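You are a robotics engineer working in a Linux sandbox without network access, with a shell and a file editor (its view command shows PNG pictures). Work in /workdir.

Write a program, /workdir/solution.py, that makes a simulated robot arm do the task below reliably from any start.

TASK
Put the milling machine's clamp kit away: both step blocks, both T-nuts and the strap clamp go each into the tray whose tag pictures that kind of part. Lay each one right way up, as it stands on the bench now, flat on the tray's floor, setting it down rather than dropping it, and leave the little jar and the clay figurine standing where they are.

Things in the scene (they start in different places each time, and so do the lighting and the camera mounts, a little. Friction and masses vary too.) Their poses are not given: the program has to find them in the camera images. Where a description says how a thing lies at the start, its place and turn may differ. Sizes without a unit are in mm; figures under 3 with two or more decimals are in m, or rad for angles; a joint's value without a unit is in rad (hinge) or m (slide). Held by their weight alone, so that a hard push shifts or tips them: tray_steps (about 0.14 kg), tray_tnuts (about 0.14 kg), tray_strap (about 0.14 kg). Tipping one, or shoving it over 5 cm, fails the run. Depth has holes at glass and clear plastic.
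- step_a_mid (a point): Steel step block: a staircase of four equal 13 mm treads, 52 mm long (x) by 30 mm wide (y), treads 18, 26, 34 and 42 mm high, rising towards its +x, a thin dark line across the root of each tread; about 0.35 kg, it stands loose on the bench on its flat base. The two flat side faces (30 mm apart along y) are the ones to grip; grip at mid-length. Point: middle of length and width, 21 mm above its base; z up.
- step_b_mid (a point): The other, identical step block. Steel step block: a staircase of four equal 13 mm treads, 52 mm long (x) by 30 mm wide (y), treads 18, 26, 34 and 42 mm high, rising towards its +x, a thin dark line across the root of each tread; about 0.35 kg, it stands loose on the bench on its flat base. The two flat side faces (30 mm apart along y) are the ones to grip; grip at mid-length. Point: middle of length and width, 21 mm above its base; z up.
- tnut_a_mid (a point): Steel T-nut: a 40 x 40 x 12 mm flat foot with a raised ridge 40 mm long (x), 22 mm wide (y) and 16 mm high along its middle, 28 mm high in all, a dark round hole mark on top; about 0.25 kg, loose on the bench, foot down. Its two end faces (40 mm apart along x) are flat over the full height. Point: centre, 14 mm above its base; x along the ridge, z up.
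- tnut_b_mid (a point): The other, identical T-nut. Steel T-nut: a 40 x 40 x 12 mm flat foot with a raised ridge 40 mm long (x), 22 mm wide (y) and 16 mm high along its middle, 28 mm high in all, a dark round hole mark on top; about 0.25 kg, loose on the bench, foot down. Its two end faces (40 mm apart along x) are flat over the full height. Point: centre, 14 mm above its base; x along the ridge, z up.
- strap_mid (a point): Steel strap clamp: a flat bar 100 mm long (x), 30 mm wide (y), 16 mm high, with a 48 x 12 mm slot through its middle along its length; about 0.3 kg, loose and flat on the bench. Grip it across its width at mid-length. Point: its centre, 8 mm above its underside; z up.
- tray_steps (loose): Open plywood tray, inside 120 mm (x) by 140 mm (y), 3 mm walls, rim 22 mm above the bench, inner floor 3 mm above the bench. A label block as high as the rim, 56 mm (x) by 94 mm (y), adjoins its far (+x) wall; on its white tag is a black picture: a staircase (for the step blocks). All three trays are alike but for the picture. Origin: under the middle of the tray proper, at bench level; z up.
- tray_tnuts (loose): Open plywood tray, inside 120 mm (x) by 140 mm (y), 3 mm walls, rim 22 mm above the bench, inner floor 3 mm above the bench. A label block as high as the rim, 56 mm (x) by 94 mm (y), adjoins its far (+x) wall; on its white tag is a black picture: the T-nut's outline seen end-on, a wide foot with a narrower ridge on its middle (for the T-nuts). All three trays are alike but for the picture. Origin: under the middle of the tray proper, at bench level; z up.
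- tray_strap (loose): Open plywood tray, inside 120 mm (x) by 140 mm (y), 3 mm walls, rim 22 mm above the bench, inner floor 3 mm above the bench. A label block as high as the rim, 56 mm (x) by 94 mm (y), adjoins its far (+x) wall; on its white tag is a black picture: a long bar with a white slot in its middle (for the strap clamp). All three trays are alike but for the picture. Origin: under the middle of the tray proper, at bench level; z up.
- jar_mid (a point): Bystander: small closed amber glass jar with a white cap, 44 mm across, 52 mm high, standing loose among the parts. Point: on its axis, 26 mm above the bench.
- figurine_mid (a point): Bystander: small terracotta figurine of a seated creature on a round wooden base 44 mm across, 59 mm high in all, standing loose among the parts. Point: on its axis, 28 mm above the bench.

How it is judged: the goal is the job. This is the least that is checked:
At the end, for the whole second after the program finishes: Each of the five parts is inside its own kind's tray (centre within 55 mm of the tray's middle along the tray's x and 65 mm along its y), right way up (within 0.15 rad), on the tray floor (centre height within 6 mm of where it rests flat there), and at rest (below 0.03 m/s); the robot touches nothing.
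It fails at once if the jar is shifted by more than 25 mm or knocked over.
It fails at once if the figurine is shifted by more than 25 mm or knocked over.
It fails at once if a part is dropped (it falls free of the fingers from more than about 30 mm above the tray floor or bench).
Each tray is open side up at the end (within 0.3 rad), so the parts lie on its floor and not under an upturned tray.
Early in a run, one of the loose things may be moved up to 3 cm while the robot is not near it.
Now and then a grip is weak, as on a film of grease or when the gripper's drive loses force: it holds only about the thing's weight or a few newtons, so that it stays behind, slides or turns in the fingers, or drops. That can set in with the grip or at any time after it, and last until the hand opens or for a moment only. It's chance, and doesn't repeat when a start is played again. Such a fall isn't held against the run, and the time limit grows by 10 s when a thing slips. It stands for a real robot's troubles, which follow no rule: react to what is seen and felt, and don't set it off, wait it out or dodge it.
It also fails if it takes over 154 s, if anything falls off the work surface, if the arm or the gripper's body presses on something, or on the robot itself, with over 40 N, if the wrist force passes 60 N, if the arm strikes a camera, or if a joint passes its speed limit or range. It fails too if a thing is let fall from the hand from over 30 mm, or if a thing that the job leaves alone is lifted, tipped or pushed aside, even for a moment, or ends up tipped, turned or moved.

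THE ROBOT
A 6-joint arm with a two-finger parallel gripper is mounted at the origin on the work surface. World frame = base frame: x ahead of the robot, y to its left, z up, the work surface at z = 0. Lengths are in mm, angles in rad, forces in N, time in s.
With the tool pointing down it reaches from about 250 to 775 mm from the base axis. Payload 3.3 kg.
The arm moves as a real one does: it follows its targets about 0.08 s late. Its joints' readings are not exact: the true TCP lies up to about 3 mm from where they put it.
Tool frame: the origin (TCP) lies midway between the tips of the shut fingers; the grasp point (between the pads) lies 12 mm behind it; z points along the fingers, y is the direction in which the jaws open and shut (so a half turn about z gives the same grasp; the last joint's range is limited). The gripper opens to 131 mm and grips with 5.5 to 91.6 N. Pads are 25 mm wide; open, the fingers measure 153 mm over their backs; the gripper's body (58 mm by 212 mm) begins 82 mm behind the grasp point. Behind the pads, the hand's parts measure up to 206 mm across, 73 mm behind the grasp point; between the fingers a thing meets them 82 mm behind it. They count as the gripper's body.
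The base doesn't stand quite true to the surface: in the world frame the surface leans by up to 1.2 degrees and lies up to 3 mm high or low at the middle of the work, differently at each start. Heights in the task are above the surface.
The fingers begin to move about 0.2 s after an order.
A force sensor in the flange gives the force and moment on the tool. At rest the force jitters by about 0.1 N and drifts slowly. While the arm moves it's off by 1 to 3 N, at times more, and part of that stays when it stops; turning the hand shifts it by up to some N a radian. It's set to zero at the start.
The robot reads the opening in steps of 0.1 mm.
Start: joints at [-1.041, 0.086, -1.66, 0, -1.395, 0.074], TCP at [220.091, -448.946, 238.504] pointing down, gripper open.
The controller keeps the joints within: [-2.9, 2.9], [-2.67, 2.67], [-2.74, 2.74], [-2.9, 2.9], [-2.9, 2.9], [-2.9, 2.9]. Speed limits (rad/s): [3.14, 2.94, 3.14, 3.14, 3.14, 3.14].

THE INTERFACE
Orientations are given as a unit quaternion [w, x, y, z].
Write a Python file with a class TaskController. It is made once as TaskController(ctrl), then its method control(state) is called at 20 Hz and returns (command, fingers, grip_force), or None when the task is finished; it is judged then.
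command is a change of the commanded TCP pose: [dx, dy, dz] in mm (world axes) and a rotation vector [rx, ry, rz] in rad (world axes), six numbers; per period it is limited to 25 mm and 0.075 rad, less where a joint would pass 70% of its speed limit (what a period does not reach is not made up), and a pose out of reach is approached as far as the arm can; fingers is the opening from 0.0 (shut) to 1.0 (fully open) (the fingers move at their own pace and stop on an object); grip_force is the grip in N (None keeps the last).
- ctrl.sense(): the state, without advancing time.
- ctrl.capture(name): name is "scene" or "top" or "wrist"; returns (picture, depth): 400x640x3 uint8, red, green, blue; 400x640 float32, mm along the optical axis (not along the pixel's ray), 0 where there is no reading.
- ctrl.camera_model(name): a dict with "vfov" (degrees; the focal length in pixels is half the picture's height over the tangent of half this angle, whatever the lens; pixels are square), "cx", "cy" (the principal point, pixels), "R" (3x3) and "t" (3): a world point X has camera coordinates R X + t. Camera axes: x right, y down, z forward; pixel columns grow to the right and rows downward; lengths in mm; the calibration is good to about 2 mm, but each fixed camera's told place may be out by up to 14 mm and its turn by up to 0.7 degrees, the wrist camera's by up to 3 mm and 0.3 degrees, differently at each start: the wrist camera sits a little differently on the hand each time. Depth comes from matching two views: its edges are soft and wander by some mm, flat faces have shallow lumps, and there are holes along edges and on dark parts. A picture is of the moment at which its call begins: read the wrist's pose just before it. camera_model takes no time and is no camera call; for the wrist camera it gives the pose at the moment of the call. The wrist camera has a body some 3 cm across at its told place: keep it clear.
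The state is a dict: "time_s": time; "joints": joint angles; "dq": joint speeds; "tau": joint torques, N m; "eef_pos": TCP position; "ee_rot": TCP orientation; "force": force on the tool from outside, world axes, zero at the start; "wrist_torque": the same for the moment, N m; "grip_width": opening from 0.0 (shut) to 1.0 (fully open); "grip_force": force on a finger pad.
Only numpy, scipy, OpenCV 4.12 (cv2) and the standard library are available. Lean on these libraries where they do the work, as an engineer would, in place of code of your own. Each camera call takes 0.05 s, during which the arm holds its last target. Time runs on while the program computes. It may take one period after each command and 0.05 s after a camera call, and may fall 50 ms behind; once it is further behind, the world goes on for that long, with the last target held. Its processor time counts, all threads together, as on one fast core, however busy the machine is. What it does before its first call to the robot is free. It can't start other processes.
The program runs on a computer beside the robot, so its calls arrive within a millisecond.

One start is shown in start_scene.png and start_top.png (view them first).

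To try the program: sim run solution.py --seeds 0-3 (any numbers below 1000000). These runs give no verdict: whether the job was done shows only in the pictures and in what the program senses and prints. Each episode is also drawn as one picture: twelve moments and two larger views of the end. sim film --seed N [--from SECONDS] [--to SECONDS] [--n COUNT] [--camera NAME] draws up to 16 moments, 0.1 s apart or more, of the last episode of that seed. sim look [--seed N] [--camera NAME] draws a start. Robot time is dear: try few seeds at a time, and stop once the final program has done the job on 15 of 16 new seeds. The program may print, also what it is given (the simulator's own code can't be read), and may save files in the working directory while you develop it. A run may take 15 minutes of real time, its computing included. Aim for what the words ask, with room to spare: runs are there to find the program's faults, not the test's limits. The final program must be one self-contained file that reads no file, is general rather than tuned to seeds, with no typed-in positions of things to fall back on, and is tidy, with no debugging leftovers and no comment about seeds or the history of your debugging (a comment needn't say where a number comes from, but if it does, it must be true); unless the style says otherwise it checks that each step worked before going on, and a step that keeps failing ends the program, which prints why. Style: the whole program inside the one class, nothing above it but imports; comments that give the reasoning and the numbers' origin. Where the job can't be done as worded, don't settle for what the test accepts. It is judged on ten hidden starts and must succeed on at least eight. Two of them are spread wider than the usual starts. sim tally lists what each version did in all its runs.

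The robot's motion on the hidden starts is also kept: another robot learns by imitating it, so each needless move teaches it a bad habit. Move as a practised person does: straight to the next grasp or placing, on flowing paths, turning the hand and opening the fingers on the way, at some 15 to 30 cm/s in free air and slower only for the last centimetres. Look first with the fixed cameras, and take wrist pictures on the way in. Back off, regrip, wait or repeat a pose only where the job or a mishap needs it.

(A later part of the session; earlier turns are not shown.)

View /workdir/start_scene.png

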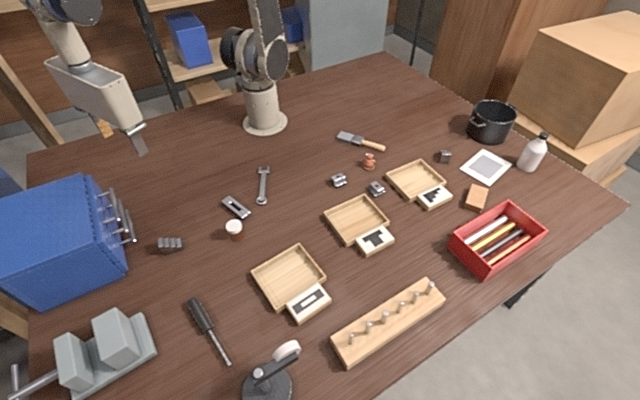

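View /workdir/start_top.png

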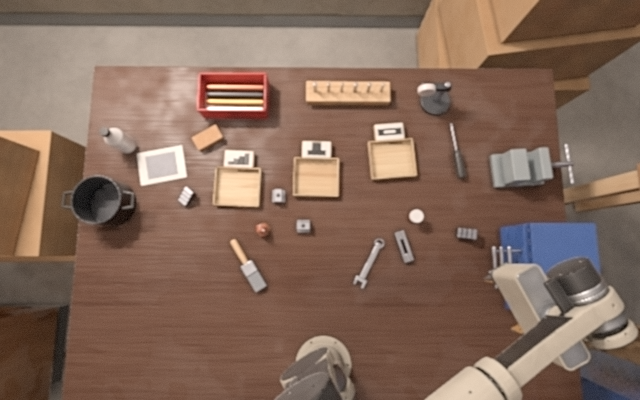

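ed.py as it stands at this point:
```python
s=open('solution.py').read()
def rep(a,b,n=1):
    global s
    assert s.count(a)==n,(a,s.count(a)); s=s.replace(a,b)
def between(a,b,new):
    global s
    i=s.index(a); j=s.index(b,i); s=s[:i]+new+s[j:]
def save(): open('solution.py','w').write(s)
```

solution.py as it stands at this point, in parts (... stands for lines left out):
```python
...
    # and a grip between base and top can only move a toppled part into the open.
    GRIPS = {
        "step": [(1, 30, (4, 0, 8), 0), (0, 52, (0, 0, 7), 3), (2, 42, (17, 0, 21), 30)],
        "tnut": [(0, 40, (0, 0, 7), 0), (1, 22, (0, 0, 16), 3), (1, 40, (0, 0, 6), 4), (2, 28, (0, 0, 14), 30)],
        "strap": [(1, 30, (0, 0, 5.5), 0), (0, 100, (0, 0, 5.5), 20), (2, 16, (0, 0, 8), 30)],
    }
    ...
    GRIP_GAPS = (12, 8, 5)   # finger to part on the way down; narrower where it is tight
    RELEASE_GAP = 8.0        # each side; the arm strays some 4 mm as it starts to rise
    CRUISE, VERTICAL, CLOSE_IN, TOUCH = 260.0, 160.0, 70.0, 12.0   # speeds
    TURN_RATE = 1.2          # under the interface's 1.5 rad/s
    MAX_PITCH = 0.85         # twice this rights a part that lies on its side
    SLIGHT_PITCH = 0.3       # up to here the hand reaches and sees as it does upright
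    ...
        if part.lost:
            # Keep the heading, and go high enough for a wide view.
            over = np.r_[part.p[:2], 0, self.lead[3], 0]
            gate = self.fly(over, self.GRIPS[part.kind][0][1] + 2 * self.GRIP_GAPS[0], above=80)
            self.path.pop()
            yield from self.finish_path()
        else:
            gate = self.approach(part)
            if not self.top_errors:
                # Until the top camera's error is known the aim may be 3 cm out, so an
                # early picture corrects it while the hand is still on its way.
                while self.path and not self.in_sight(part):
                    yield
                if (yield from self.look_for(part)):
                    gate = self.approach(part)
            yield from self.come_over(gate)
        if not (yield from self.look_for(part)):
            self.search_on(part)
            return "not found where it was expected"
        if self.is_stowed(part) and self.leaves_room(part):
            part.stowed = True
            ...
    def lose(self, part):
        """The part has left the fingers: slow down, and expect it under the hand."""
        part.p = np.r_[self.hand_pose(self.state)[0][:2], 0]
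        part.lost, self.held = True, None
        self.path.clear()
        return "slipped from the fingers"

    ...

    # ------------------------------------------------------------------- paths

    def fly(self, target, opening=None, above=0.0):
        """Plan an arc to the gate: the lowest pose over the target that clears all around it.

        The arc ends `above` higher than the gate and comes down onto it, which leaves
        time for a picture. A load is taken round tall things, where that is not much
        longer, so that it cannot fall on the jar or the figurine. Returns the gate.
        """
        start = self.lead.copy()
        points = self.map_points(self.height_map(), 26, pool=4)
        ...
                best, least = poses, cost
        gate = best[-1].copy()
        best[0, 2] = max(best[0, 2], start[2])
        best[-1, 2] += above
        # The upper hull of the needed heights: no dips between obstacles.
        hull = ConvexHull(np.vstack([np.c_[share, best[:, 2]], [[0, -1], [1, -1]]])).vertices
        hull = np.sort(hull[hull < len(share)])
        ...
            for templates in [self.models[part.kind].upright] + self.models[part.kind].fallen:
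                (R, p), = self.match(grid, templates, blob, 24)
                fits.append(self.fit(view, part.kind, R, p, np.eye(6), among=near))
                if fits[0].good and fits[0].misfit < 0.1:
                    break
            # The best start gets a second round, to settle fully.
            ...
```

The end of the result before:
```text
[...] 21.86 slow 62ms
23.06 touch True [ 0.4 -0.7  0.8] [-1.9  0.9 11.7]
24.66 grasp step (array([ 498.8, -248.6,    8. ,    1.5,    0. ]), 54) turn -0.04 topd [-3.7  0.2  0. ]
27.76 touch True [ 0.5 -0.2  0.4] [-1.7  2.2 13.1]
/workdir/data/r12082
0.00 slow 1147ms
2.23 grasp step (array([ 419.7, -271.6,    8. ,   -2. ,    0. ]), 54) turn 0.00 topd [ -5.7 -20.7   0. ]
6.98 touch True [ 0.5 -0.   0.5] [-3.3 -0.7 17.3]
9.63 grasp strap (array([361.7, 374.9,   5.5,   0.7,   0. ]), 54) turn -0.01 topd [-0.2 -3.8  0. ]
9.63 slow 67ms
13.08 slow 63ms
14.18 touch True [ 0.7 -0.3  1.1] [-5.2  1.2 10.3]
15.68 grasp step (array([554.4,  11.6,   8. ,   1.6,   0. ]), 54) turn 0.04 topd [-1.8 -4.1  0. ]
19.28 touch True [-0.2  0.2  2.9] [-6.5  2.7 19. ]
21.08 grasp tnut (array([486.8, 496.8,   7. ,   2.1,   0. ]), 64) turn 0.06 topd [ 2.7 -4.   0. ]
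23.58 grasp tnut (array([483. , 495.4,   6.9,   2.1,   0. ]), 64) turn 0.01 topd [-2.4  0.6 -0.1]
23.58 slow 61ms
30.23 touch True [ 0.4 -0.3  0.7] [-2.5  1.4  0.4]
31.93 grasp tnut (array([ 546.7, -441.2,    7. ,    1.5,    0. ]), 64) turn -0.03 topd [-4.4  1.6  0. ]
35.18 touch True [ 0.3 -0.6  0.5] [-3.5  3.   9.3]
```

```bash
cd /workdir; python3 rp.py data/r12080.pkl data/r12081.pkl >/dev/null; cp pics/a.png pics/c.png; python3 pl.py data/r12082.pkl; cat > ends.py <<'E'
import cv2,numpy as np,re,sys
fs=re.findall(r'seed (\d+) drawn, picture: (\S+)',open('last.txt').read())
ims=[]
for s,f in fs:
    im=cv2.imread(f); a=cv2.resize(im[745:990,670:1130],None,fx=2,fy=2,interpolation=cv2.INTER_CUBIC); cv2.putText(a,s,(5,25),0,.9,(0,255,255),2); ims.append(a)
while len(ims)%2: ims.append(ims[0]*0)
cv2.imwrite('pics/e.png',np.vstack([np.hstack(ims[i:i+2]) for i in range(0,len(ims),2)]))
E
python3 ends.py
```

View /workdir/pics/c.png

View /workdir/pics/a.png

View /workdir/pics/e.png

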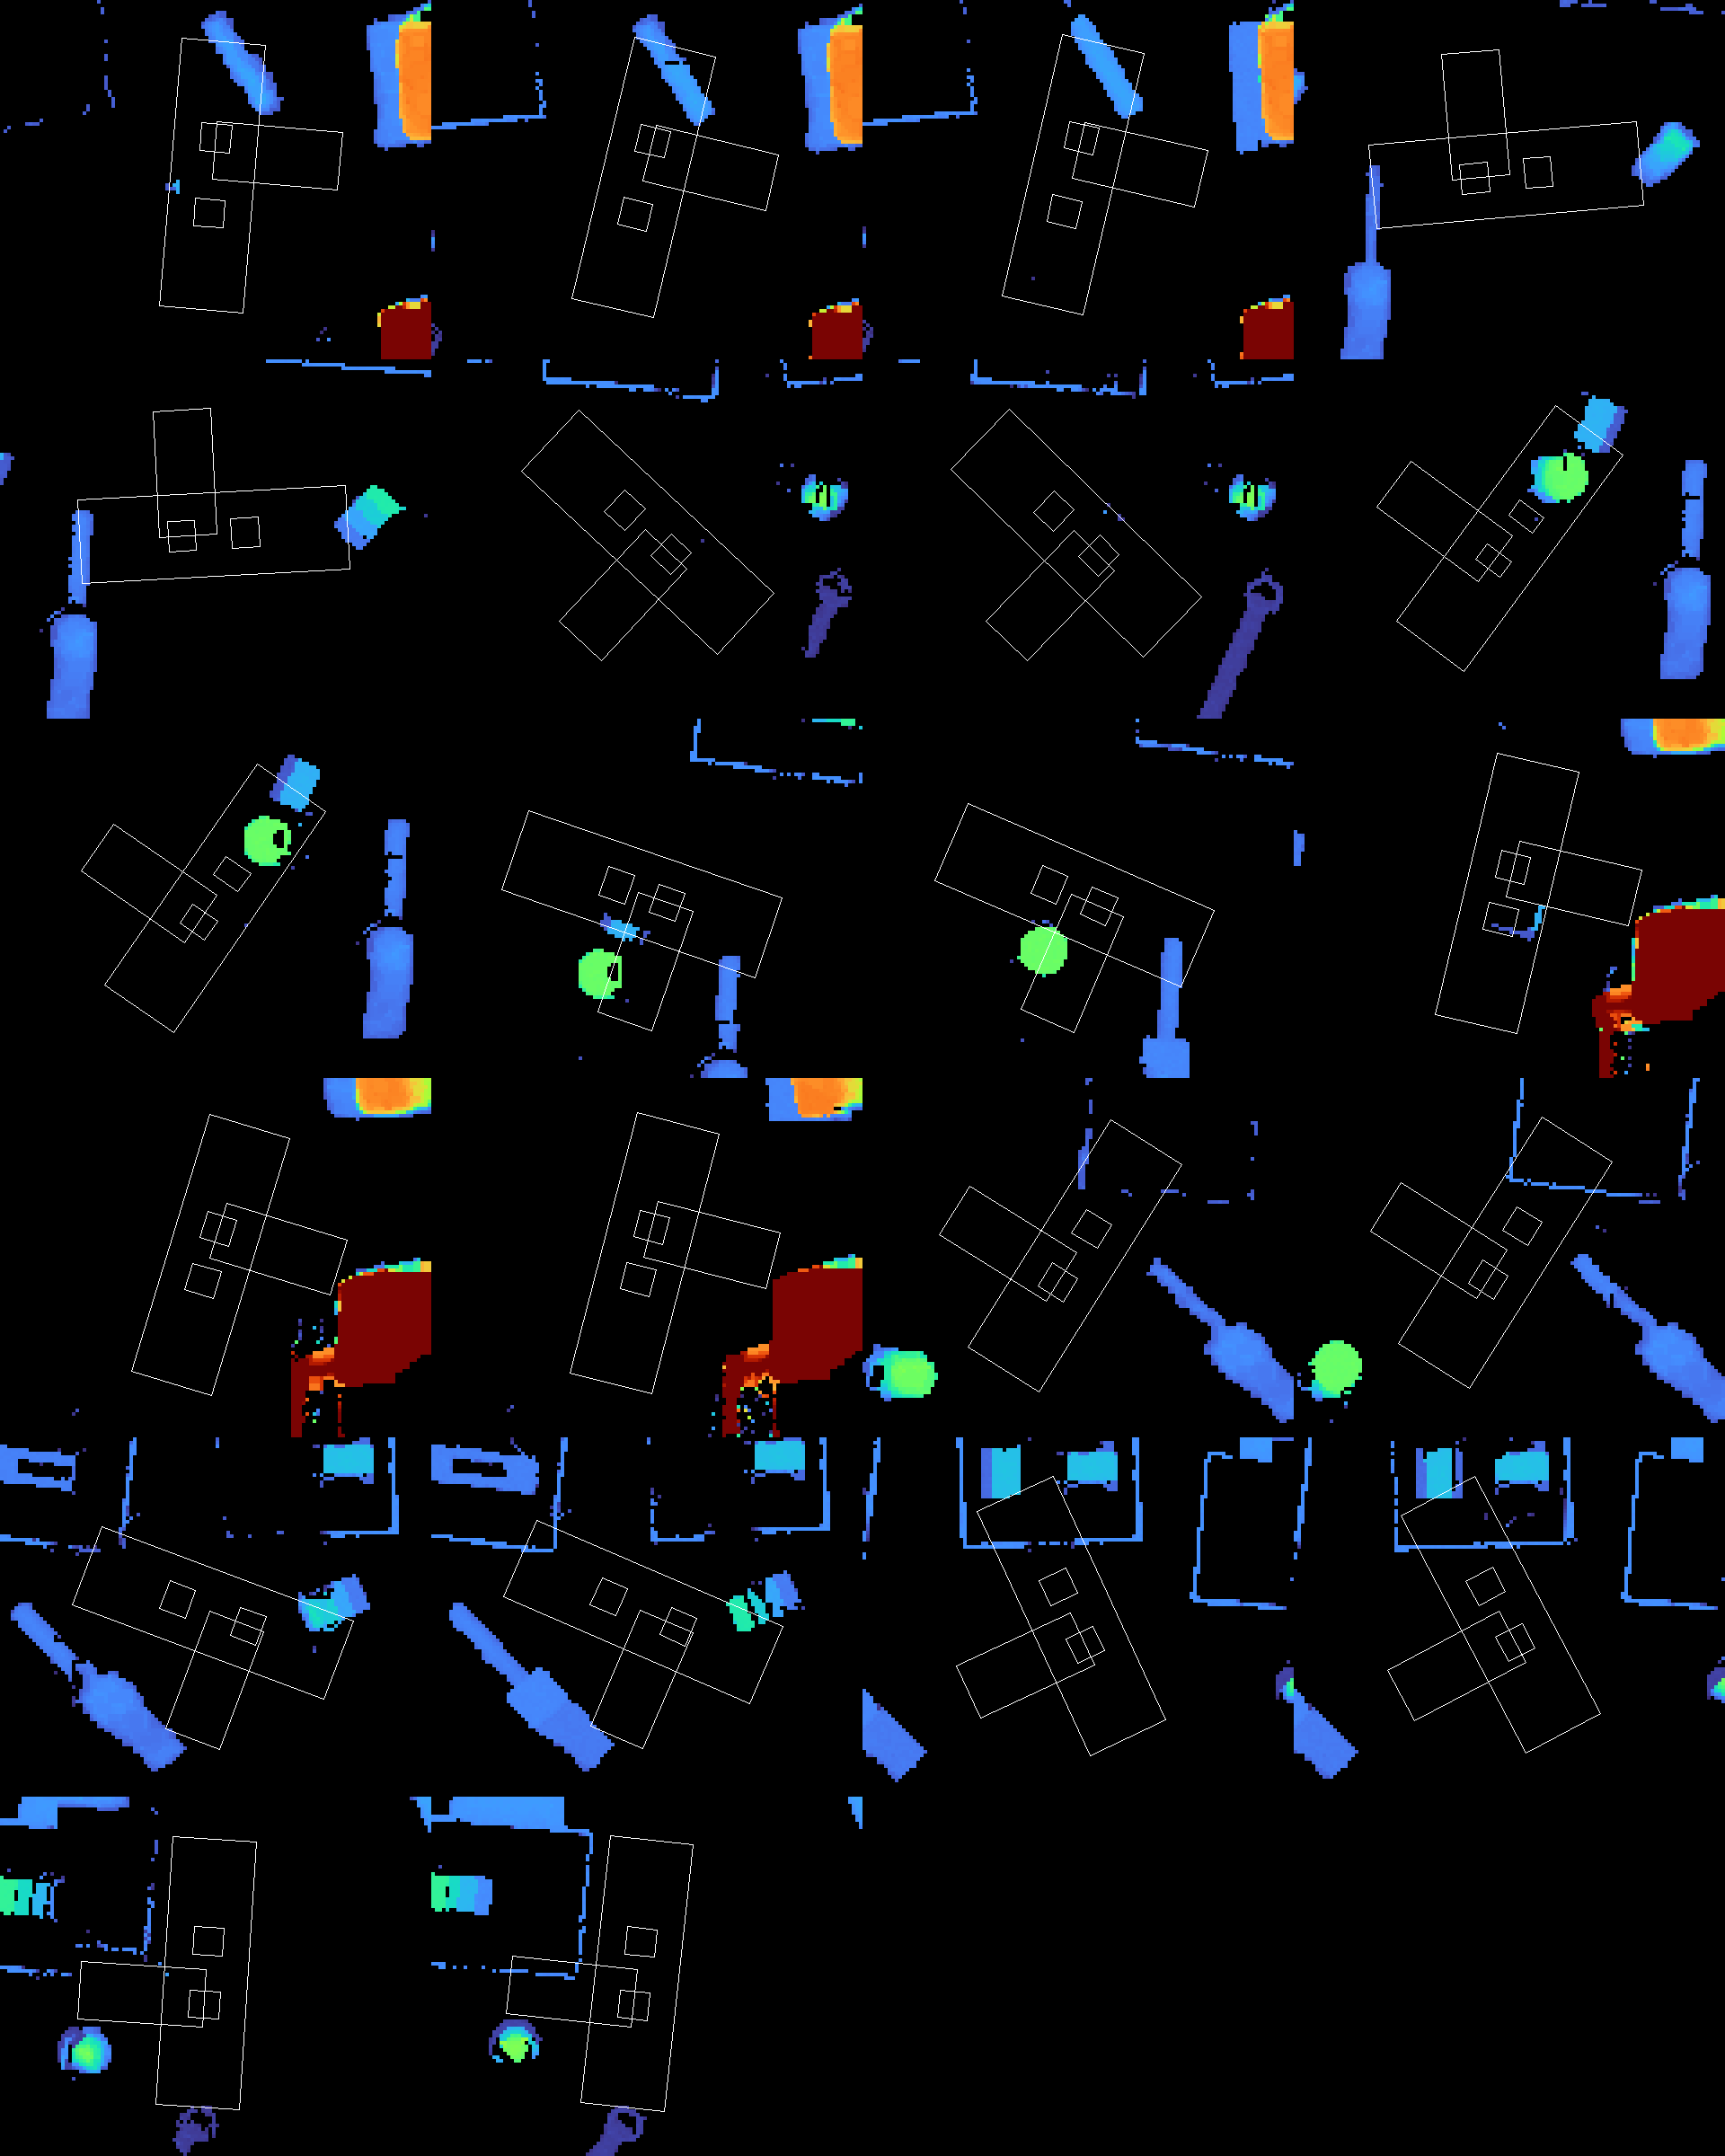

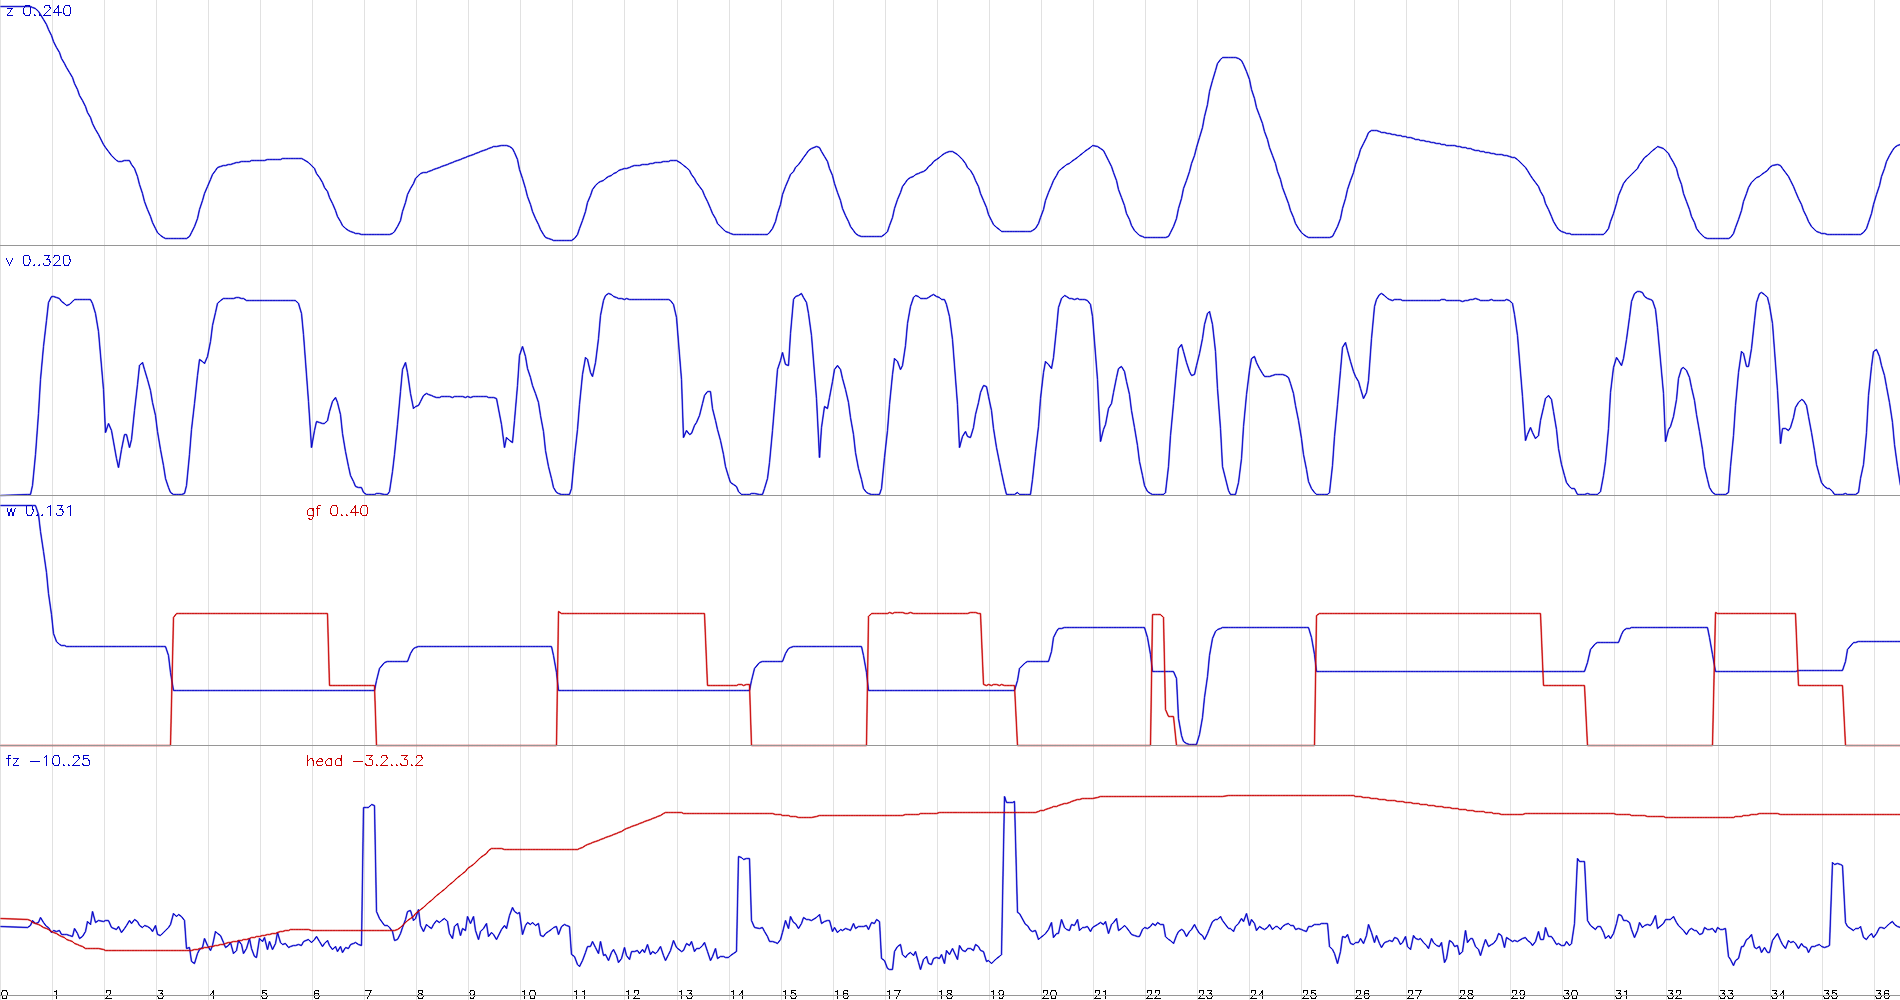

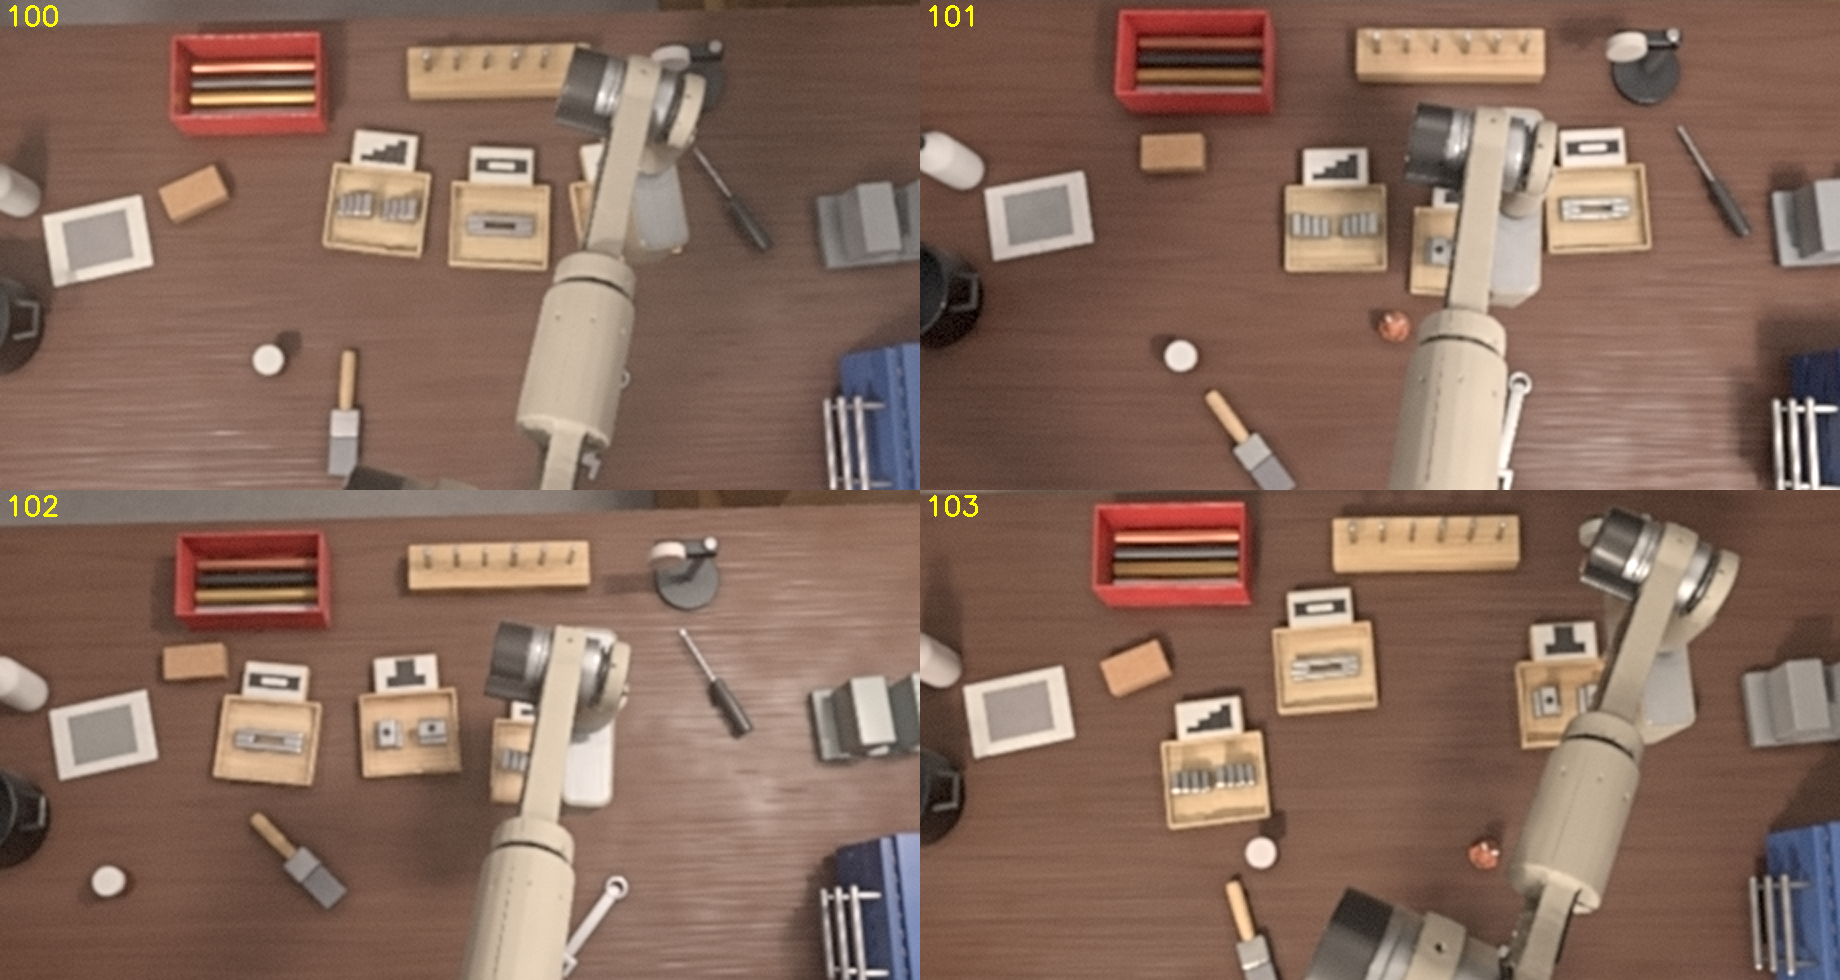

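```bash
cd /workdir; python3 - <<'E'
from ed import *
between("            if not self.top_errors:\n                # Until","        if not (yield from self.look_for(part)):\n            self.search_on",'''            if not self.top_errors:
                # Until the top camera's error is known the aim may be 3 cm out, so an
                # early picture corrects it, if the part comes into sight on the way.
                while self.path and np.linalg.norm((self.lead - gate)[:2]) > 50:
                    if self.in_sight(part):
                        if (yield from self.look_for(part)):
                            gate = self.approach(part)
                        break
                    yield
            yield from self.come_over(gate)
''')
rep("""            gate = self.fly(over, self.GRIPS[part.kind][0][1] + 2 * self.GRIP_GAPS[0], above=80)
            self.path.pop()
""","""            gate = self.fly(over, self.GRIPS[part.kind][0][1] + 2 * self.GRIP_GAPS[0], at_least=135)
            self.path.pop()        # stay at the top of the arc
""")
rep("def fly(self, target, opening=None, above=0.0):","def fly(self, target, opening=None, above=0.0, at_least=0.0):")
rep("        best[-1, 2] += above\n","        best[-1, 2] = max(gate[2] + above, at_least)\n")
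rep("""        The arc ends `above` higher than the gate and comes down onto it, which leaves
        time for a picture. A load is taken round tall things, where that is not much
        longer, so that it cannot fall on the jar or the figurine. Returns the gate.
""","""        The arc ends `above` higher than the gate, or `at_least` so high, and then comes
        down onto it, which leaves time for a picture. A load is taken round tall things,
        where that is not much longer, so that it cannot fall on the jar or the figurine.
        Returns the gate.
""")
rep("        part.lost, self.held = True, None\n","        self.opening = self.held.width + 2 * self.RELEASE_GAP\n        part.lost, self.held = True, None\n")
rep("TURN_RATE = 1.2          # under","TURN_RATE = 1.3          # under")
rep("(1, 22, (0, 0, 16), 3), (1, 40, (0, 0, 6), 4)","(1, 22, (0, 0, 17.5), 3.5), (1, 40, (0, 0, 6), 4.5)")
rep("if fits[0].good and fits[0].misfit < 0.1:","if fits[0].good and fits[0].misfit + self.unlikeliness(fits[0], known) < 0.13:")
save()
E
sed -n '/    def tilt/,$p' solution.py; awk 'length>120' solution.py
```

```text
    def tilt(R):
        """The hand pitch that would stand a part upright, given its rotation in the hand."""
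        return np.arctan2(R[0, 2], -R[2, 2])

    @staticmethod
    def hand_boxes(width, opening):
        """Fingers, body and camera in the tool frame, each drawn out towards the arm.

        The fingers' boxes take in their stroke from `width` to `opening`, so that no
        tray wall gets pinched with the part. Sizes are the robot description's and the
        camera's place is from its model; body and camera get some 6 mm more.
        """
        inner, outer = width / 2, opening / 2 + 11
        return np.array([(-12.5, inner, -400, 12.5, outer, 6), (-12.5, -outer, -400, 12.5, -inner, 6),
                         (-35, -112, -400, 35, 112, -79), (0, -45, -400, 105, 3, -160)]).reshape(-1, 2, 3)

    @staticmethod
    def room(points, origins, R, boxes):
        """For each origin, the least distance from the points to the boxes placed there."""
        if not len(points):
            return np.full(len(origins), np.inf)
        if R[2, 2] > -0.95:
            # A leaning hand also sweeps the space above itself on its way down.
            points = np.vstack([points - [0, 0, drop] for drop in (0, 20, 40)])
        local = ((points @ R).T[:, None] - (origins @ R).T[..., None]).astype(np.float32)
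        least = np.inf
        for low, high in boxes.astype(np.float32)[..., None, None]:
            outside = np.maximum(np.maximum(low - local, local - high), 0)
            least = np.minimum(least, (outside ** 2).sum(axis=0).min(axis=1))
        return np.sqrt(least)

    # ------------------------------------------------------------------- paths

    def fly(self, target, opening=None, above=0.0, at_least=0.0):
        """Plan an arc to the gate: the lowest pose over the target that clears all around it.

        The arc ends `above` higher than the gate, or `at_least` so high, and then comes
        down onto it, which leaves time for a picture. A load is taken round tall things,
        where that is not much longer, so that it cannot fall on the jar or the figurine.
        Returns the gate.
        """
        start = self.lead.copy()
        points = self.map_points(self.height_map(), 26, pool=4)
        span = target - start
        length = np.linalg.norm(span[:2])
        points = points[np.linalg.norm(points[:, :2] - (start + span / 2)[:2], axis=1) < length / 2 + 260]
        share = np.linspace(0, 1, 13)
        side = np.array([-span[1], span[0], 0, 0, 0]) / max(length, 1)
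        width = max(self.width(), opening or 0)
        best, least = None, np.inf
        for bow in (0, 40, -40, 80, -80) if self.held and length > 120 else (0,):
            poses = start + np.outer(share, span) + np.outer(bow * np.sin(np.pi * share), side)
            if bow and not self.within_reach(poses[1:-1]).all():
                continue
            poses[:, 2], overflown = self.headroom(poses, points, width)
            cost = np.linalg.norm(np.diff(poses[:, :2], axis=0), axis=1).sum() + 150 * overflown
            if cost < least:
                best, least = poses, cost
        gate = best[-1].copy()
        best[0, 2] = max(best[0, 2], start[2])
        best[-1, 2] = max(gate[2] + above, at_least)
        # The upper hull of the needed heights: no dips between obstacles.
        hull = ConvexHull(np.vstack([np.c_[share, best[:, 2]], [[0, -1], [1, -1]]])).vertices
        hull = np.sort(hull[hull < len(share)])
        best[:, 2] = np.interp(share, share[hull], best[hull, 2])
        self.steer([(best[0], self.VERTICAL, opening)] + [(pose, self.CRUISE) for pose in best[1:]]
                   + [(gate, 0.7 * self.VERTICAL)])
        return gate

    def headroom(self, poses, points, opening):
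        """The least safe TCP height at each pose, and whether a load passes over anything tall."""
        margin = 38.0      # sideways: a thing may have been moved 30 mm since it was seen
        clear = 18.0       # upward: covers the rounding of the path's corners
        dx, dy = (points[None, :, :2] - poses[:, None, :2]).transpose(2, 0, 1)
        cos, sin = np.cos(poses[:, 3:4]), np.sin(poses[:, 3:4])
        x, y, h = np.abs(dx * cos + dy * sin), np.abs(dy * cos - dx * sin), points[:, 2]
        lean = np.abs(np.sin(poses[:, 4:5]))
        half_x, hang = 12.5, 12.5 * lean
        if self.held:
            corners = self.corners(self.held.kind, self.held.R, self.held.p)
            half_x = np.abs(corners[:, 0]).max()
            hang = corners[:, 2].max() + half_x * lean
        beside = np.maximum(x - half_x - 50 * lean, y - opening / 2 - 11)
        need = np.where(beside < margin, h + hang, 0)
        need = np.maximum(need, np.where((x < 29 + margin + 90 * lean) & (y < 106 + margin),
                                         h - 85 + 70 * lean, 0))
        need = np.maximum(need, np.where((x < 105 + margin + 110 * lean) & (y < 45 + margin),
                                         h - 165 + 160 * lean, 0))
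        # The fingertips pass over the highest part, even one they have just left behind,
        # and a load passes over the trays' rims.
        lowest = np.maximum(42, 26 + hang[:, 0])
        overflown = ((beside < 15) & (h > 46))[1:-1].any()
        return np.maximum(need.max(axis=1, initial=0), lowest) + clear, overflown

    def descend(self, target, gate, opening, stages):
        """Go down onto the target in stages of (height above it, speed)."""
        off = target - gate
        if np.linalg.norm(off[:2]) > 20 or np.abs(off[3:]).max() > 0.3:
            self.fly(target, opening)
        else:
            # Small corrections are made above the gate, so the rest is straight down.
            self.opening = self.opening if opening is None else opening
            over = np.r_[target[:2], min(gate[2], self.lead[2]), target[3:]]
            self.steer([(over, self.VERTICAL)])
        if abs(target[4]) > self.SLIGHT_PITCH:
            # Leaning can take the wrist near its singularity: see that it got there.
            yield from self.finish_path()
        for height, speed in stages:
            self.path.append((target + [0, 0, height, 0, 0], speed))

    def come_over(self, gate):
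        """Fly on until the hand is nearly over the gate, or the load is lost."""
        for _ in self.finish_path():
            off = self.hand_pose(self.state)[0] - gate[:3]
            near = np.hypot(off[0], off[1]) < 28 and off[2] > -5
            if (near and len(self.path) <= 1) or self.slipped():
                return
            yield

    # ------------------------------------------------------------------ motion

    def start_motion(self):
        tcp, hand = self.hand_pose(self.state)
        self.lead = np.r_[tcp, self.yaw(hand), 0]
        self.sent = (self.state["eef_pos"].copy(), self.tool_rotation(self.state))
        first = np.r_[self.state["eef_pos"], self.lead[3:], 0, 0]
        self.trail = deque([first] * len(self.smoothing), maxlen=len(self.smoothing))

    def steer(self, waypoints):
        """Replace the path by waypoints (pose, speed[, opening to take on from there])."""
        self.path = deque(waypoints)

    def halt(self):
        """Stop where the hand is now, which also takes the push off a contact."""
        self.path.clear()
        self.lead[:3] = self.hand_pose(self.state)[0]
        here = np.r_[self.state["eef_pos"], self.trail[-1][3:]]
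        self.trail.extend([here] * len(self.trail))

    def next_command(self):
        """Move the lead point one period along the path and command its smoothed trail."""
        left = self.PERIOD
        while self.path and left > 0:
            pose, speed, *opening = self.path[0]
            step = pose - self.lead
            needed = max(np.linalg.norm(step[:3]) / speed, abs(step[3]) / self.TURN_RATE,
                         2 * abs(step[4]) / self.TURN_RATE, 1e-9)
            self.lead = self.lead + step * min(1, left / needed)
            if needed <= left:
                self.path.popleft()
                if opening and opening[0] is not None:
                    self.opening = opening[0]
            left -= needed
        R, t = self.bench_frame(self.bench)
        self.trail.append(np.r_[R @ self.lead[:3] + t, self.lead[3:], self.bench[1:]])
        smooth = self.smoothing @ np.array(self.trail)
        p, R = smooth[:3], self.bench_frame(np.r_[0, smooth[5:]])[0] @ self.hand_rotation(smooth)
        shift, turn = p - self.sent[0], Rotation.from_matrix(R @ self.sent[1].T).as_rotvec()
        # Stay inside the interface's limits per period, or the excess would be lost.
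        shift *= 24 / max(np.linalg.norm(shift), 24)
        turn *= 0.07 / max(np.linalg.norm(turn), 0.07)
        self.sent = (self.sent[0] + shift, Rotation.from_rotvec(turn).as_matrix() @ self.sent[1])
        return np.r_[shift, turn]

    def wait(self, seconds):
        for _ in range(round(seconds / self.PERIOD)):
            yield

    def finish_path(self):
        while self.path:
            yield
        yield from self.wait(0.35)
        # The controller drops what a joint cannot do in time, so make up any shortfall.
        for _ in range(10):
            actual = (self.state["eef_pos"].copy(), self.tool_rotation(self.state))
            if (np.linalg.norm(actual[0] - self.sent[0]) < 6
                    and Rotation.from_matrix(actual[1] @ self.sent[1].T).magnitude() < 0.04):
                return
            self.sent = actual
            yield from self.wait(0.25)
        raise RuntimeError("the arm cannot reach the pose it needs")

    def fingers_still(self):
        for _ in range(30):
            before = self.width()
            yield
            if abs(self.width() - before) < 0.3:
                return

    def open_to(self, opening):
        self.opening = opening
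        for _ in range(40):
            yield
            if self.width() > opening - 5:
                return
        raise RuntimeError("the fingers do not open")

    def width(self):
        return self.state["grip_width"] * self.FULL_OPENING

    def slipped(self):
        """The fingers are ordered shut, so they close further as soon as the load is gone."""
        return self.held is not None and self.width() < self.held.width - 5

    # ------------------------------------------------------------------ frames

    def bench_frame(self, plane):
        """R and t that take bench coordinates to the world."""
        R = Rotation.from_rotvec([plane[2], -plane[1], 0]).as_matrix()
        return R, self.MID_BENCH + [0, 0, plane[0]] - R @ self.MID_BENCH

    def hand_pose(self, state):
        R, t = self.bench_frame(self.bench)
        return (state["eef_pos"] - t) @ R, R.T @ self.tool_rotation(state)

    @staticmethod
    def tool_rotation(state):
        return Rotation.from_quat(np.roll(state["ee_rot"], -1)).as_matrix()

    @staticmethod
    def hand_rotation(pose):
        return Rotation.from_euler("ZXY", [pose[3], np.pi, pose[4]]).as_matrix()

    # ------------------------------------------------------------------ models

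    def build_model(self, kind):
        """Boxes, outline and height templates of one kind of thing."""
        boxes = np.array(self.SHAPES[kind], np.float32).reshape(-1, 2, 3)
        corners = np.array([c for box in boxes for c in itertools.product(*box.T)], float)
        hull = ConvexHull(corners)
        outline = []
        for (x0, y0, _), (x1, y1, z) in boxes:
            ring = np.array([(x0, y0, z), (x1, y0, z), (x1, y1, z), (x0, y1, z), (x0, y0, z)])
            for a, b in zip(ring, ring[1:]):
                outline.extend(np.linspace(a, b, int(np.linalg.norm(b - a) / 9) + 1, endpoint=False))
        model = SimpleNamespace(boxes=boxes, corners=corners[hull.vertices], outline=np.array(outline),
                                faces=np.unique(hull.equations[:, :3].round(4) + 0.0, axis=0))
        # A tray's label is on its far side; only the step block differs after a half turn.
        yaws = {"tray": np.arange(-1, 1.01, 0.1), "step": np.arange(24) * np.pi / 12}.get(
            kind, np.arange(12) * np.pi / 12)
        model.upright = [self.template(model, Rotation.from_rotvec([0, 0, yaw])) for yaw in yaws]
        model.fallen = []
        if kind != "tray":
            # A fallen part rests on a face of its hull (the strap's top looks like its
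            # underside), or leans with one side up on a rim.
            downs = [normal for normal in model.faces
                     if normal[2] > -0.99 and not (kind == "strap" and normal[2] > 0.99)]
            lean = 0.25 if kind == "strap" else 0.55
            downs += [(lean, 0, -1), (-lean, 0, -1), (0, 0.6, -1), (0, -0.6, -1)]
            for down in downs:
                lay = Rotation.align_vectors([[0, 0, -1]], [down])[0]
                model.fallen.append([self.template(model, Rotation.from_rotvec([0, 0, yaw]) * lay)
                                     for yaw in np.arange(18) * np.pi / 9])
        return model

    def template(self, model, rotation):
        """The height map of a thing lying so, and a mask that takes in a rim of bare bench."""
        R = rotation.as_matrix()
        corners = model.corners @ R.T
        p = -np.r_[(corners.min(axis=0) + corners.max(axis=0))[:2] / 2, corners[:, 2].min()]
        half = (np.abs(corners + p).max(axis=0)[:2] / self.CELL).astype(int) + 4
        x, y = np.meshgrid(*[(np.arange(-3 * n - 1, 3 * n + 2)) * self.CELL / 3 for n in half], indexing="ij")
        eyes = np.stack([x.ravel(), y.ravel(), np.full(x.size, 200.0)])
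        fine = self.render(model.boxes, R, p, eyes, np.array([[0], [0], [-1.0]])).reshape(x.shape)
        heights = cv2.GaussianBlur(fine, (0, 0), 2)[1::3, 1::3].copy()
        mask = cv2.dilate((heights > 3).astype(np.float32), np.ones((5, 5), np.uint8))
        return SimpleNamespace(R=R, p=p, heights=heights, mask=mask)

    @staticmethod
    def render(boxes, R, p, eyes, rays):
        """The height at which each ray (3 x N, falling 1 per unit) meets the boxes, or 0."""
        start = (R.T @ (eyes - p[:, None])).astype(np.float32)
        slowness = 1 / (R.T.astype(np.float32) @ rays.astype(np.float32) + np.float32(1e-9))
        low, high = (boxes[:, 0, :, None] - start) * slowness, (boxes[:, 1, :, None] - start) * slowness
        enter, leave = np.minimum(low, high).max(axis=1), np.maximum(low, high).min(axis=1)
        first = np.where(enter < leave, enter, np.inf).min(axis=0)
        return np.maximum(eyes[2] - first, 0).astype(np.float32)

    def corners(self, kind, R, p):
        return self.models[kind].corners @ R.T + p

    def outline(self, thing):
        return self.models[thing.kind].outline @ thing.R.T + thing.p

    # ---------------------------------------------------------------- pictures

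    def point_cloud(self, name, frames, shrink):
        """Colours and world points of a camera, averaged over frames and blocks of pixels."""
        state, camera = self.ctrl.sense(), self.ctrl.camera_model(name)
< truncated lines 290-459 >
...xy[cell], axis=2) < 1.3 * pad * self.CELL] = np.inf
        return found

    def fit(self, view, kind, R, p, freedoms, floor=3.5, border=9, among=()):
        """Refine a pose by rendering the model into the view and comparing heights.

        Heights under `floor` are ignored, and the things it lies `among` are drawn too.
        The rendering is softened as the depth's edges are. The misfit is the mean
        difference as a share of the model's height: about 0.1 for the right model.
        """
        model = self.models[kind]
        corners = self.corners(kind, R, p)
        pixel = (view.eye[2] - corners[:, 2].max()) * np.linalg.norm(view.to_ray[:, 0])    # in mm
        pixels = self.project(view, corners)
        step = (2.2 if kind == "tray" else 1.5) / pixel
        u, v = np.meshgrid(*[np.arange(low - border / pixel, high + border / pixel, step, dtype=np.float32)
                             for low, high in zip(pixels.min(axis=0), pixels.max(axis=0))])
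        measured = cv2.remap(view.heights, u, v, cv2.INTER_LINEAR, borderValue=np.nan)
        seen = np.isfinite(measured)
        result = SimpleNamespace(kind=kind, R=R, p=p, misfit=np.inf, shown=0.0, grey=False, good=False)
        if seen.sum() < 50:
            return result
        measured = np.maximum(np.nan_to_num(measured), floor)
        rays = view.to_ray @ np.stack([u.ravel(), v.ravel(), np.ones(u.size)])
        rays = (rays / -rays[2]).astype(np.float32)
        behind = np.zeros(u.size, np.float32)
        for thing in among:
            behind = np.maximum(behind, self.render(self.models[thing.kind].boxes, thing.R, thing.p,
                                                    view.eye[:, None], rays))
        pivot, lever = corners.mean(axis=0), np.ptp(corners, axis=0).max() / 2

        def pose(x):
            move = x @ freedoms
            turn = cv2.Rodrigues(move[3:] / lever)[0]
            return turn @ R, turn @ (p - pivot) + pivot + move[:3]

        def soften(image):
            return np.maximum(cv2.GaussianBlur(image.reshape(u.shape), (0, 0), max(view.blur / step, 0.8)), floor)

        def drawn(x):
            return soften(np.maximum(behind, self.render(model.boxes, *pose(x), view.eye[:, None], rays)))

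        def slopes(x):
            # The rendering is stepped, so difference it over a whole millimetre or more.
            here = drawn(x)
            return np.stack([(drawn(x + nudge) - here)[seen] for nudge in np.eye(len(x))], axis=1)

        x = least_squares(lambda x: (drawn(x) - measured)[seen], np.zeros(len(freedoms)), slopes,
                          loss="soft_l1", f_scale=2, x_scale=5, max_nfev=8, ftol=5e-3).x
        image = drawn(x)
        rise = image - soften(behind)
        body = rise > 2
        around = (cv2.dilate(body.astype(np.uint8), np.ones((5, 5), np.uint8)) > 0) & seen
        result.R, result.p = pose(x)
        result.shown = (body & seen).sum() / max(body.sum(), 1)
        if result.shown > 0.2:
            result.misfit = np.abs(image - measured)[around].sum() / rise[around].sum()
            # Steel is grey (about 0.05 here), unlike the figurine and the cork block (0.2 to 0.3).
            red, _, blue = np.median(cv2.remap(view.colour, u, v, cv2.INTER_LINEAR)[body & seen], axis=0)
            result.grey = (red - blue) / (red + blue + 1) < 0.2
            result.good = result.misfit < 0.3 and (result.grey or kind == "tray")
        return result

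    def survey(self):
        """Find the trays and the parts with the top camera."""
        view = self.picture("top")
        grid = self.grid(view)
        middle, reach = np.array([500.0, 0]), (290, 620)
        trays = [self.fit(view, "tray", R, p, self.PLANAR)
                 for R, p in self.match(grid, self.models["tray"].upright, middle, reach, count=5)]
        trays = sorted(trays, key=lambda tray: tray.misfit)[:3]
        scores = np.array([self.read_tag(view, tray) for tray in trays])
        for i, j in zip(*linear_sum_assignment(scores, maximize=True)):
            kind = list(self.TAGS)[j]
            if scores[i, j] < 0.4:
                raise RuntimeError(f"no tray with the {kind} tag is to be seen")
            self.trays[kind] = SimpleNamespace(kind="tray", R=trays[i].R, p=trays[i].p, top=trays[i].p, lost=False)

        # The best fits are the parts; the runners-up are kept in case one proves false.
        fits = [self.fit(view, kind, R, p, self.PLANAR) for kind, count in self.COUNTS.items()
                for R, p in self.match(grid, self.models[kind].upright, middle, reach, count=count + 4)]
        fits = [fit for fit in fits if fit.misfit < 0.5 and fit.grey]
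        for fit in sorted(fits, key=lambda fit: fit.misfit):
            if any(np.linalg.norm(fit.p - part.p) < 35 for part in self.parts):
                continue
            if sum(part.kind == fit.kind for part in self.parts) == self.COUNTS[fit.kind]:
                self.spares.append(fit)
                continue
            self.parts.append(SimpleNamespace(
                kind=fit.kind, R=fit.R, p=fit.p, top=fit.p, stowed=False, lost=False,
                hemmed_in=False, trouble=None, tries=0, misses=0, glimpse=None, failed=[]))
        if len(self.parts) < sum(self.COUNTS.values()):
            raise RuntimeError(f"only these parts are to be seen: {[part.kind for part in self.parts]}")
        # This camera's noise reaches some 8 mm; the cells it skips are filled from their neighbours.
        grid = np.nan_to_num(grid)
        self.far_map = cv2.morphologyEx(np.where(grid > 12, grid, 0), cv2.MORPH_CLOSE, np.ones((3, 3), np.uint8))
        self.clutter = self.far_map.copy()
        for thing in self.parts + list(self.trays.values()):
            self.erase(self.clutter, thing.kind, thing.R, thing.p, rim=9)

    def read_tag(self, view, tray):
        """How well the tray's tag correlates with each of the pictures."""
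        x, y = np.mgrid[-30:31, -49:50]
        label = np.c_[x.ravel() + 91, y.ravel(), np.full(x.size, 22)]
        pixels = self.project(view, label @ tray.R.T + tray.p).reshape(*x.shape, 2).astype(np.float32)
        darkness = 255 - cv2.remap(view.colour[..., 1], pixels, None, cv2.INTER_LINEAR).astype(np.float32)
        scores = []
        for rectangles in self.TAGS.values():
            black = np.any([(x >= x0) & (x <= x1) & (y >= y0) & (y <= y1) for x0, y0, x1, y1 in rectangles], axis=0)
            drawing = cv2.GaussianBlur(black.astype(np.float32), (0, 0), 2)[6:-6, 6:-6]
            scores.append(cv2.matchTemplate(darkness, drawing, cv2.TM_CCOEFF_NORMED).max())
        return scores

    def look_for(self, part):
        """Take a wrist picture and update the part's pose from it. Returns whether it was found."""
        view = self.picture("wrist")
        self.chart(view)
        yield
        if part.lost:
            fit = self.find_fallen(view, part)
        else:
            # It may have been moved 30 mm, and the top camera may be as far out again.
            (R, p), = self.match(view.grid, self.models[part.kind].upright, part.p, 42 if self.top_errors else 60,
                                 avoid=[other.p for other in self.parts if other is not part])
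            fit = self.fit(view, part.kind, R, p, self.PLANAR)
        if fit is None or not fit.good or fit.shown < 0.5:
            return False
        if part.top is not None:
            self.erase(self.far_map, part.kind, part.R, part.top, rim=9)
        # If it was moved, its old image may linger in the map where the fingers hide it.
        self.erase(self.near_map, part.kind, part.R, part.p, rim=9)
        self.chart(view)
        self.adopt(part, fit)
        part.lost, part.misses = False, 0
        self.note_top_error(part)
        return True

    def adopt(self, part, fit):
        """A fit's tilt is good to about 0.1 rad, and a part cannot rest at so slight a lean."""
        flat = fit.R[2, 2] > np.cos(0.14)
        part.R = Rotation.from_rotvec([0, 0, self.yaw(fit.R)]).as_matrix() if flat else fit.R
        part.p = fit.p

    def find_fallen(self, view, part):
        """Fit the part, any way up or leaning, to whatever is new in the view.

        Only what stands above the known things counts, so none of them is taken for it.
        """
        among = [other for other in self.parts if other is not part and not other.lost
                 and np.linalg.norm(other.p - part.p) < 250]
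        for tray in self.trays.values():
            if np.linalg.norm(tray.p - part.p) < 250:
                self.locate_tray(view, tray)
                among.append(tray)
        known = self.corrected(self.clutter)
        x, y = self.CORNER[:, None] + self.CELL * np.array(np.nonzero(view.grid > 6))
        eyes = np.stack([x, y, np.full(x.size, 200.0)])
        for thing in among:
            drawn = self.render(self.models[thing.kind].boxes + np.float32([[-2, -2, 0], [2, 2, 0]]),
                                thing.R, thing.p, eyes, np.array([[0], [0], [-1.0]]))
            known[view.grid > 6] = np.maximum(known[view.grid > 6], drawn)
        known = cv2.dilate(known, np.ones((3, 3), np.uint8))
        new = (view.grid > np.maximum(known + 7, 10)) & (view.grid < 75)
        grid = np.where((known > 0) & ~new, np.float32(np.nan), view.grid)
        new = cv2.morphologyEx(new.astype(np.uint8), cv2.MORPH_CLOSE, np.ones((3, 3), np.uint8))
        new = cv2.morphologyEx(new, cv2.MORPH_OPEN, np.ones((3, 3), np.uint8))
        _, _, stats, middles = cv2.connectedComponentsWithStats(new)
        blobs = self.CORNER + self.CELL * middles[1:][stats[1:, cv2.CC_STAT_AREA] >= 25][:, ::-1]
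        blobs = blobs[np.linalg.norm(blobs - part.p[:2], axis=1) < 180]
        part.glimpse = None
        for blob in sorted(blobs, key=lambda blob: np.linalg.norm(blob - part.p[:2]))[:2]:
            near = [thing for thing in among if np.linalg.norm(thing.p[:2] - blob) < 170]
            fits = []
            for templates in [self.models[part.kind].upright] + self.models[part.kind].fallen:
                (R, p), = self.match(grid, templates, blob, 24)
                fits.append(self.fit(view, part.kind, R, p, np.eye(6), among=near))
                if fits[0].good and fits[0].misfit + self.unlikeliness(fits[0], known) < 0.13:
                    break
            # The best start gets a second round, to settle fully.
            fit = min(fits, key=lambda fit: fit.misfit + self.unlikeliness(fit, known))
            fit = self.fit(view, part.kind, fit.R, fit.p, np.eye(6), among=near)
            if fit.good and fit.shown > 0.85 and fit.misfit + self.unlikeliness(fit, known) < 0.26:
                return fit
            if part.glimpse is None and fit.grey:
                part.glimpse = np.r_[blob, 0]
        return None

    def unlikeliness(self, fit, known):
        """What to add to a misfit for a pose that could hardly be a resting one.

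        From above, a step block on its end looks much like one that leans; only
        the lack of anything to lean on tells them apart.
        """
        lowest = self.corners(fit.kind, fit.R, fit.p)[:, 2].min()
        if lowest < -5:
            return np.inf
        if lowest < 6 and (self.models[fit.kind].faces @ -fit.R[2]).max() > np.cos(0.14):
            return 0.0 if fit.R[2, 2] > 0.9 else 0.01
        without = known.copy()
        self.erase(without, fit.kind, fit.R, fit.p, rim=2)
        return 0.03 if (without != known).any() else 0.15

    def locate_tray(self, view, tray):
        """Update the tray's pose from a wrist view. Returns whether it was found."""
        templates = sorted(self.models["tray"].upright, key=lambda t: -t.R[:, 0] @ tray.R[:, 0])[:5]
        centre = tray.p - tray.R @ templates[0].R.T @ templates[0].p
        (R, p), = self.match(view.grid, templates, centre, 45)
        fit = self.fit(view, "tray", R, p, self.PLANAR)
        if fit.misfit > 0.2:
            # Something lying in the tray can mislead the search; it may not have moved at all.
            fit = min(fit, self.fit(view, "tray", tray.R, tray.p, self.PLANAR), key=lambda fit: fit.misfit)
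        if fit.good:
            for part in self.parts:
                if part.stowed and self.trays[part.kind] is tray:
                    turn = fit.R @ tray.R.T
                    part.R, part.p = turn @ part.R, turn @ (part.p - tray.p) + fit.p
            tray.R, tray.p = fit.R, fit.p
            self.note_top_error(tray)
        return fit.good

    def note_top_error(self, thing):
        """A thing's first wrist sighting also corrects the things only seen from the top."""
        if thing.top is None:
            return
        self.top_errors[id(thing)], thing.top = (thing.p - thing.top) * [1, 1, 0], None
        for other in self.parts + list(self.trays.values()):
            if other.top is not None and not other.lost:
                other.p = other.top + self.top_error()

    def check_load(self, view):
        """See whether the load has slid or turned in the fingers, and blank it in the view.

        Returns whether it is still there.
        """
        held = self.held
        tcp, hand = self.hand_pose(view.state)
        # Fit in a frame fixed to the hand, z up the fingers, so that a lean makes no difference.
        flip, origin = np.diag([1.0, -1, -1]), np.array([0, 0, 100.0])
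        to_hand = flip @ hand.T
        heights = self.transform(view.points, to_hand, origin - to_hand @ tcp)[..., 2]
        local = SimpleNamespace(heights=np.where(np.isnan(view.heights), np.float32(np.nan), heights),
                                eye=to_hand @ (view.eye - tcp) + origin, to_ray=to_hand @ view.to_ray,
                                colour=view.colour, blur=view.blur)
        R, p = flip @ held.R, flip @ held.p + origin
        freedoms = np.eye(6)[[0, 1, 2, 4]]     # the pads allow a turn about the jaw axis only
        floor = self.corners(held.kind, R, p)[:, 2].min() - 16
        fit = self.fit(local, held.kind, R, p, freedoms, floor)
        if fit.misfit > 0.15:
            for angle in (0, -0.6, 0.6, -1.2, 1.2):
                turn = Rotation.from_rotvec([0, angle, 0]).as_matrix()
                other = self.fit(local, held.kind, turn @ R, turn @ (p - origin) + origin - [0, 0, 8],
                                 freedoms, floor, border=20)
                fit = other if other.misfit < 0.8 * fit.misfit else fit
        if fit.good:
            R, p = flip @ fit.R, flip @ (fit.p - origin)
            if np.linalg.norm((p - held.p)[[0, 2]]) > 2.5 or abs(self.tilt(R) - self.tilt(held.R)) > 0.09:
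                held.R, held.p = R, p
        outline = self.project(view, self.corners(held.kind, hand @ held.R, tcp + hand @ held.p))
        outline = cv2.convexHull(np.round(outline).astype(np.int32))
        cv2.fillConvexPoly(view.heights, outline, np.nan)
        cv2.polylines(view.heights, [outline], True, np.nan, thickness=9)
        return not self.slipped() and (fit.good or self.state["grip_force"] > 2)
```

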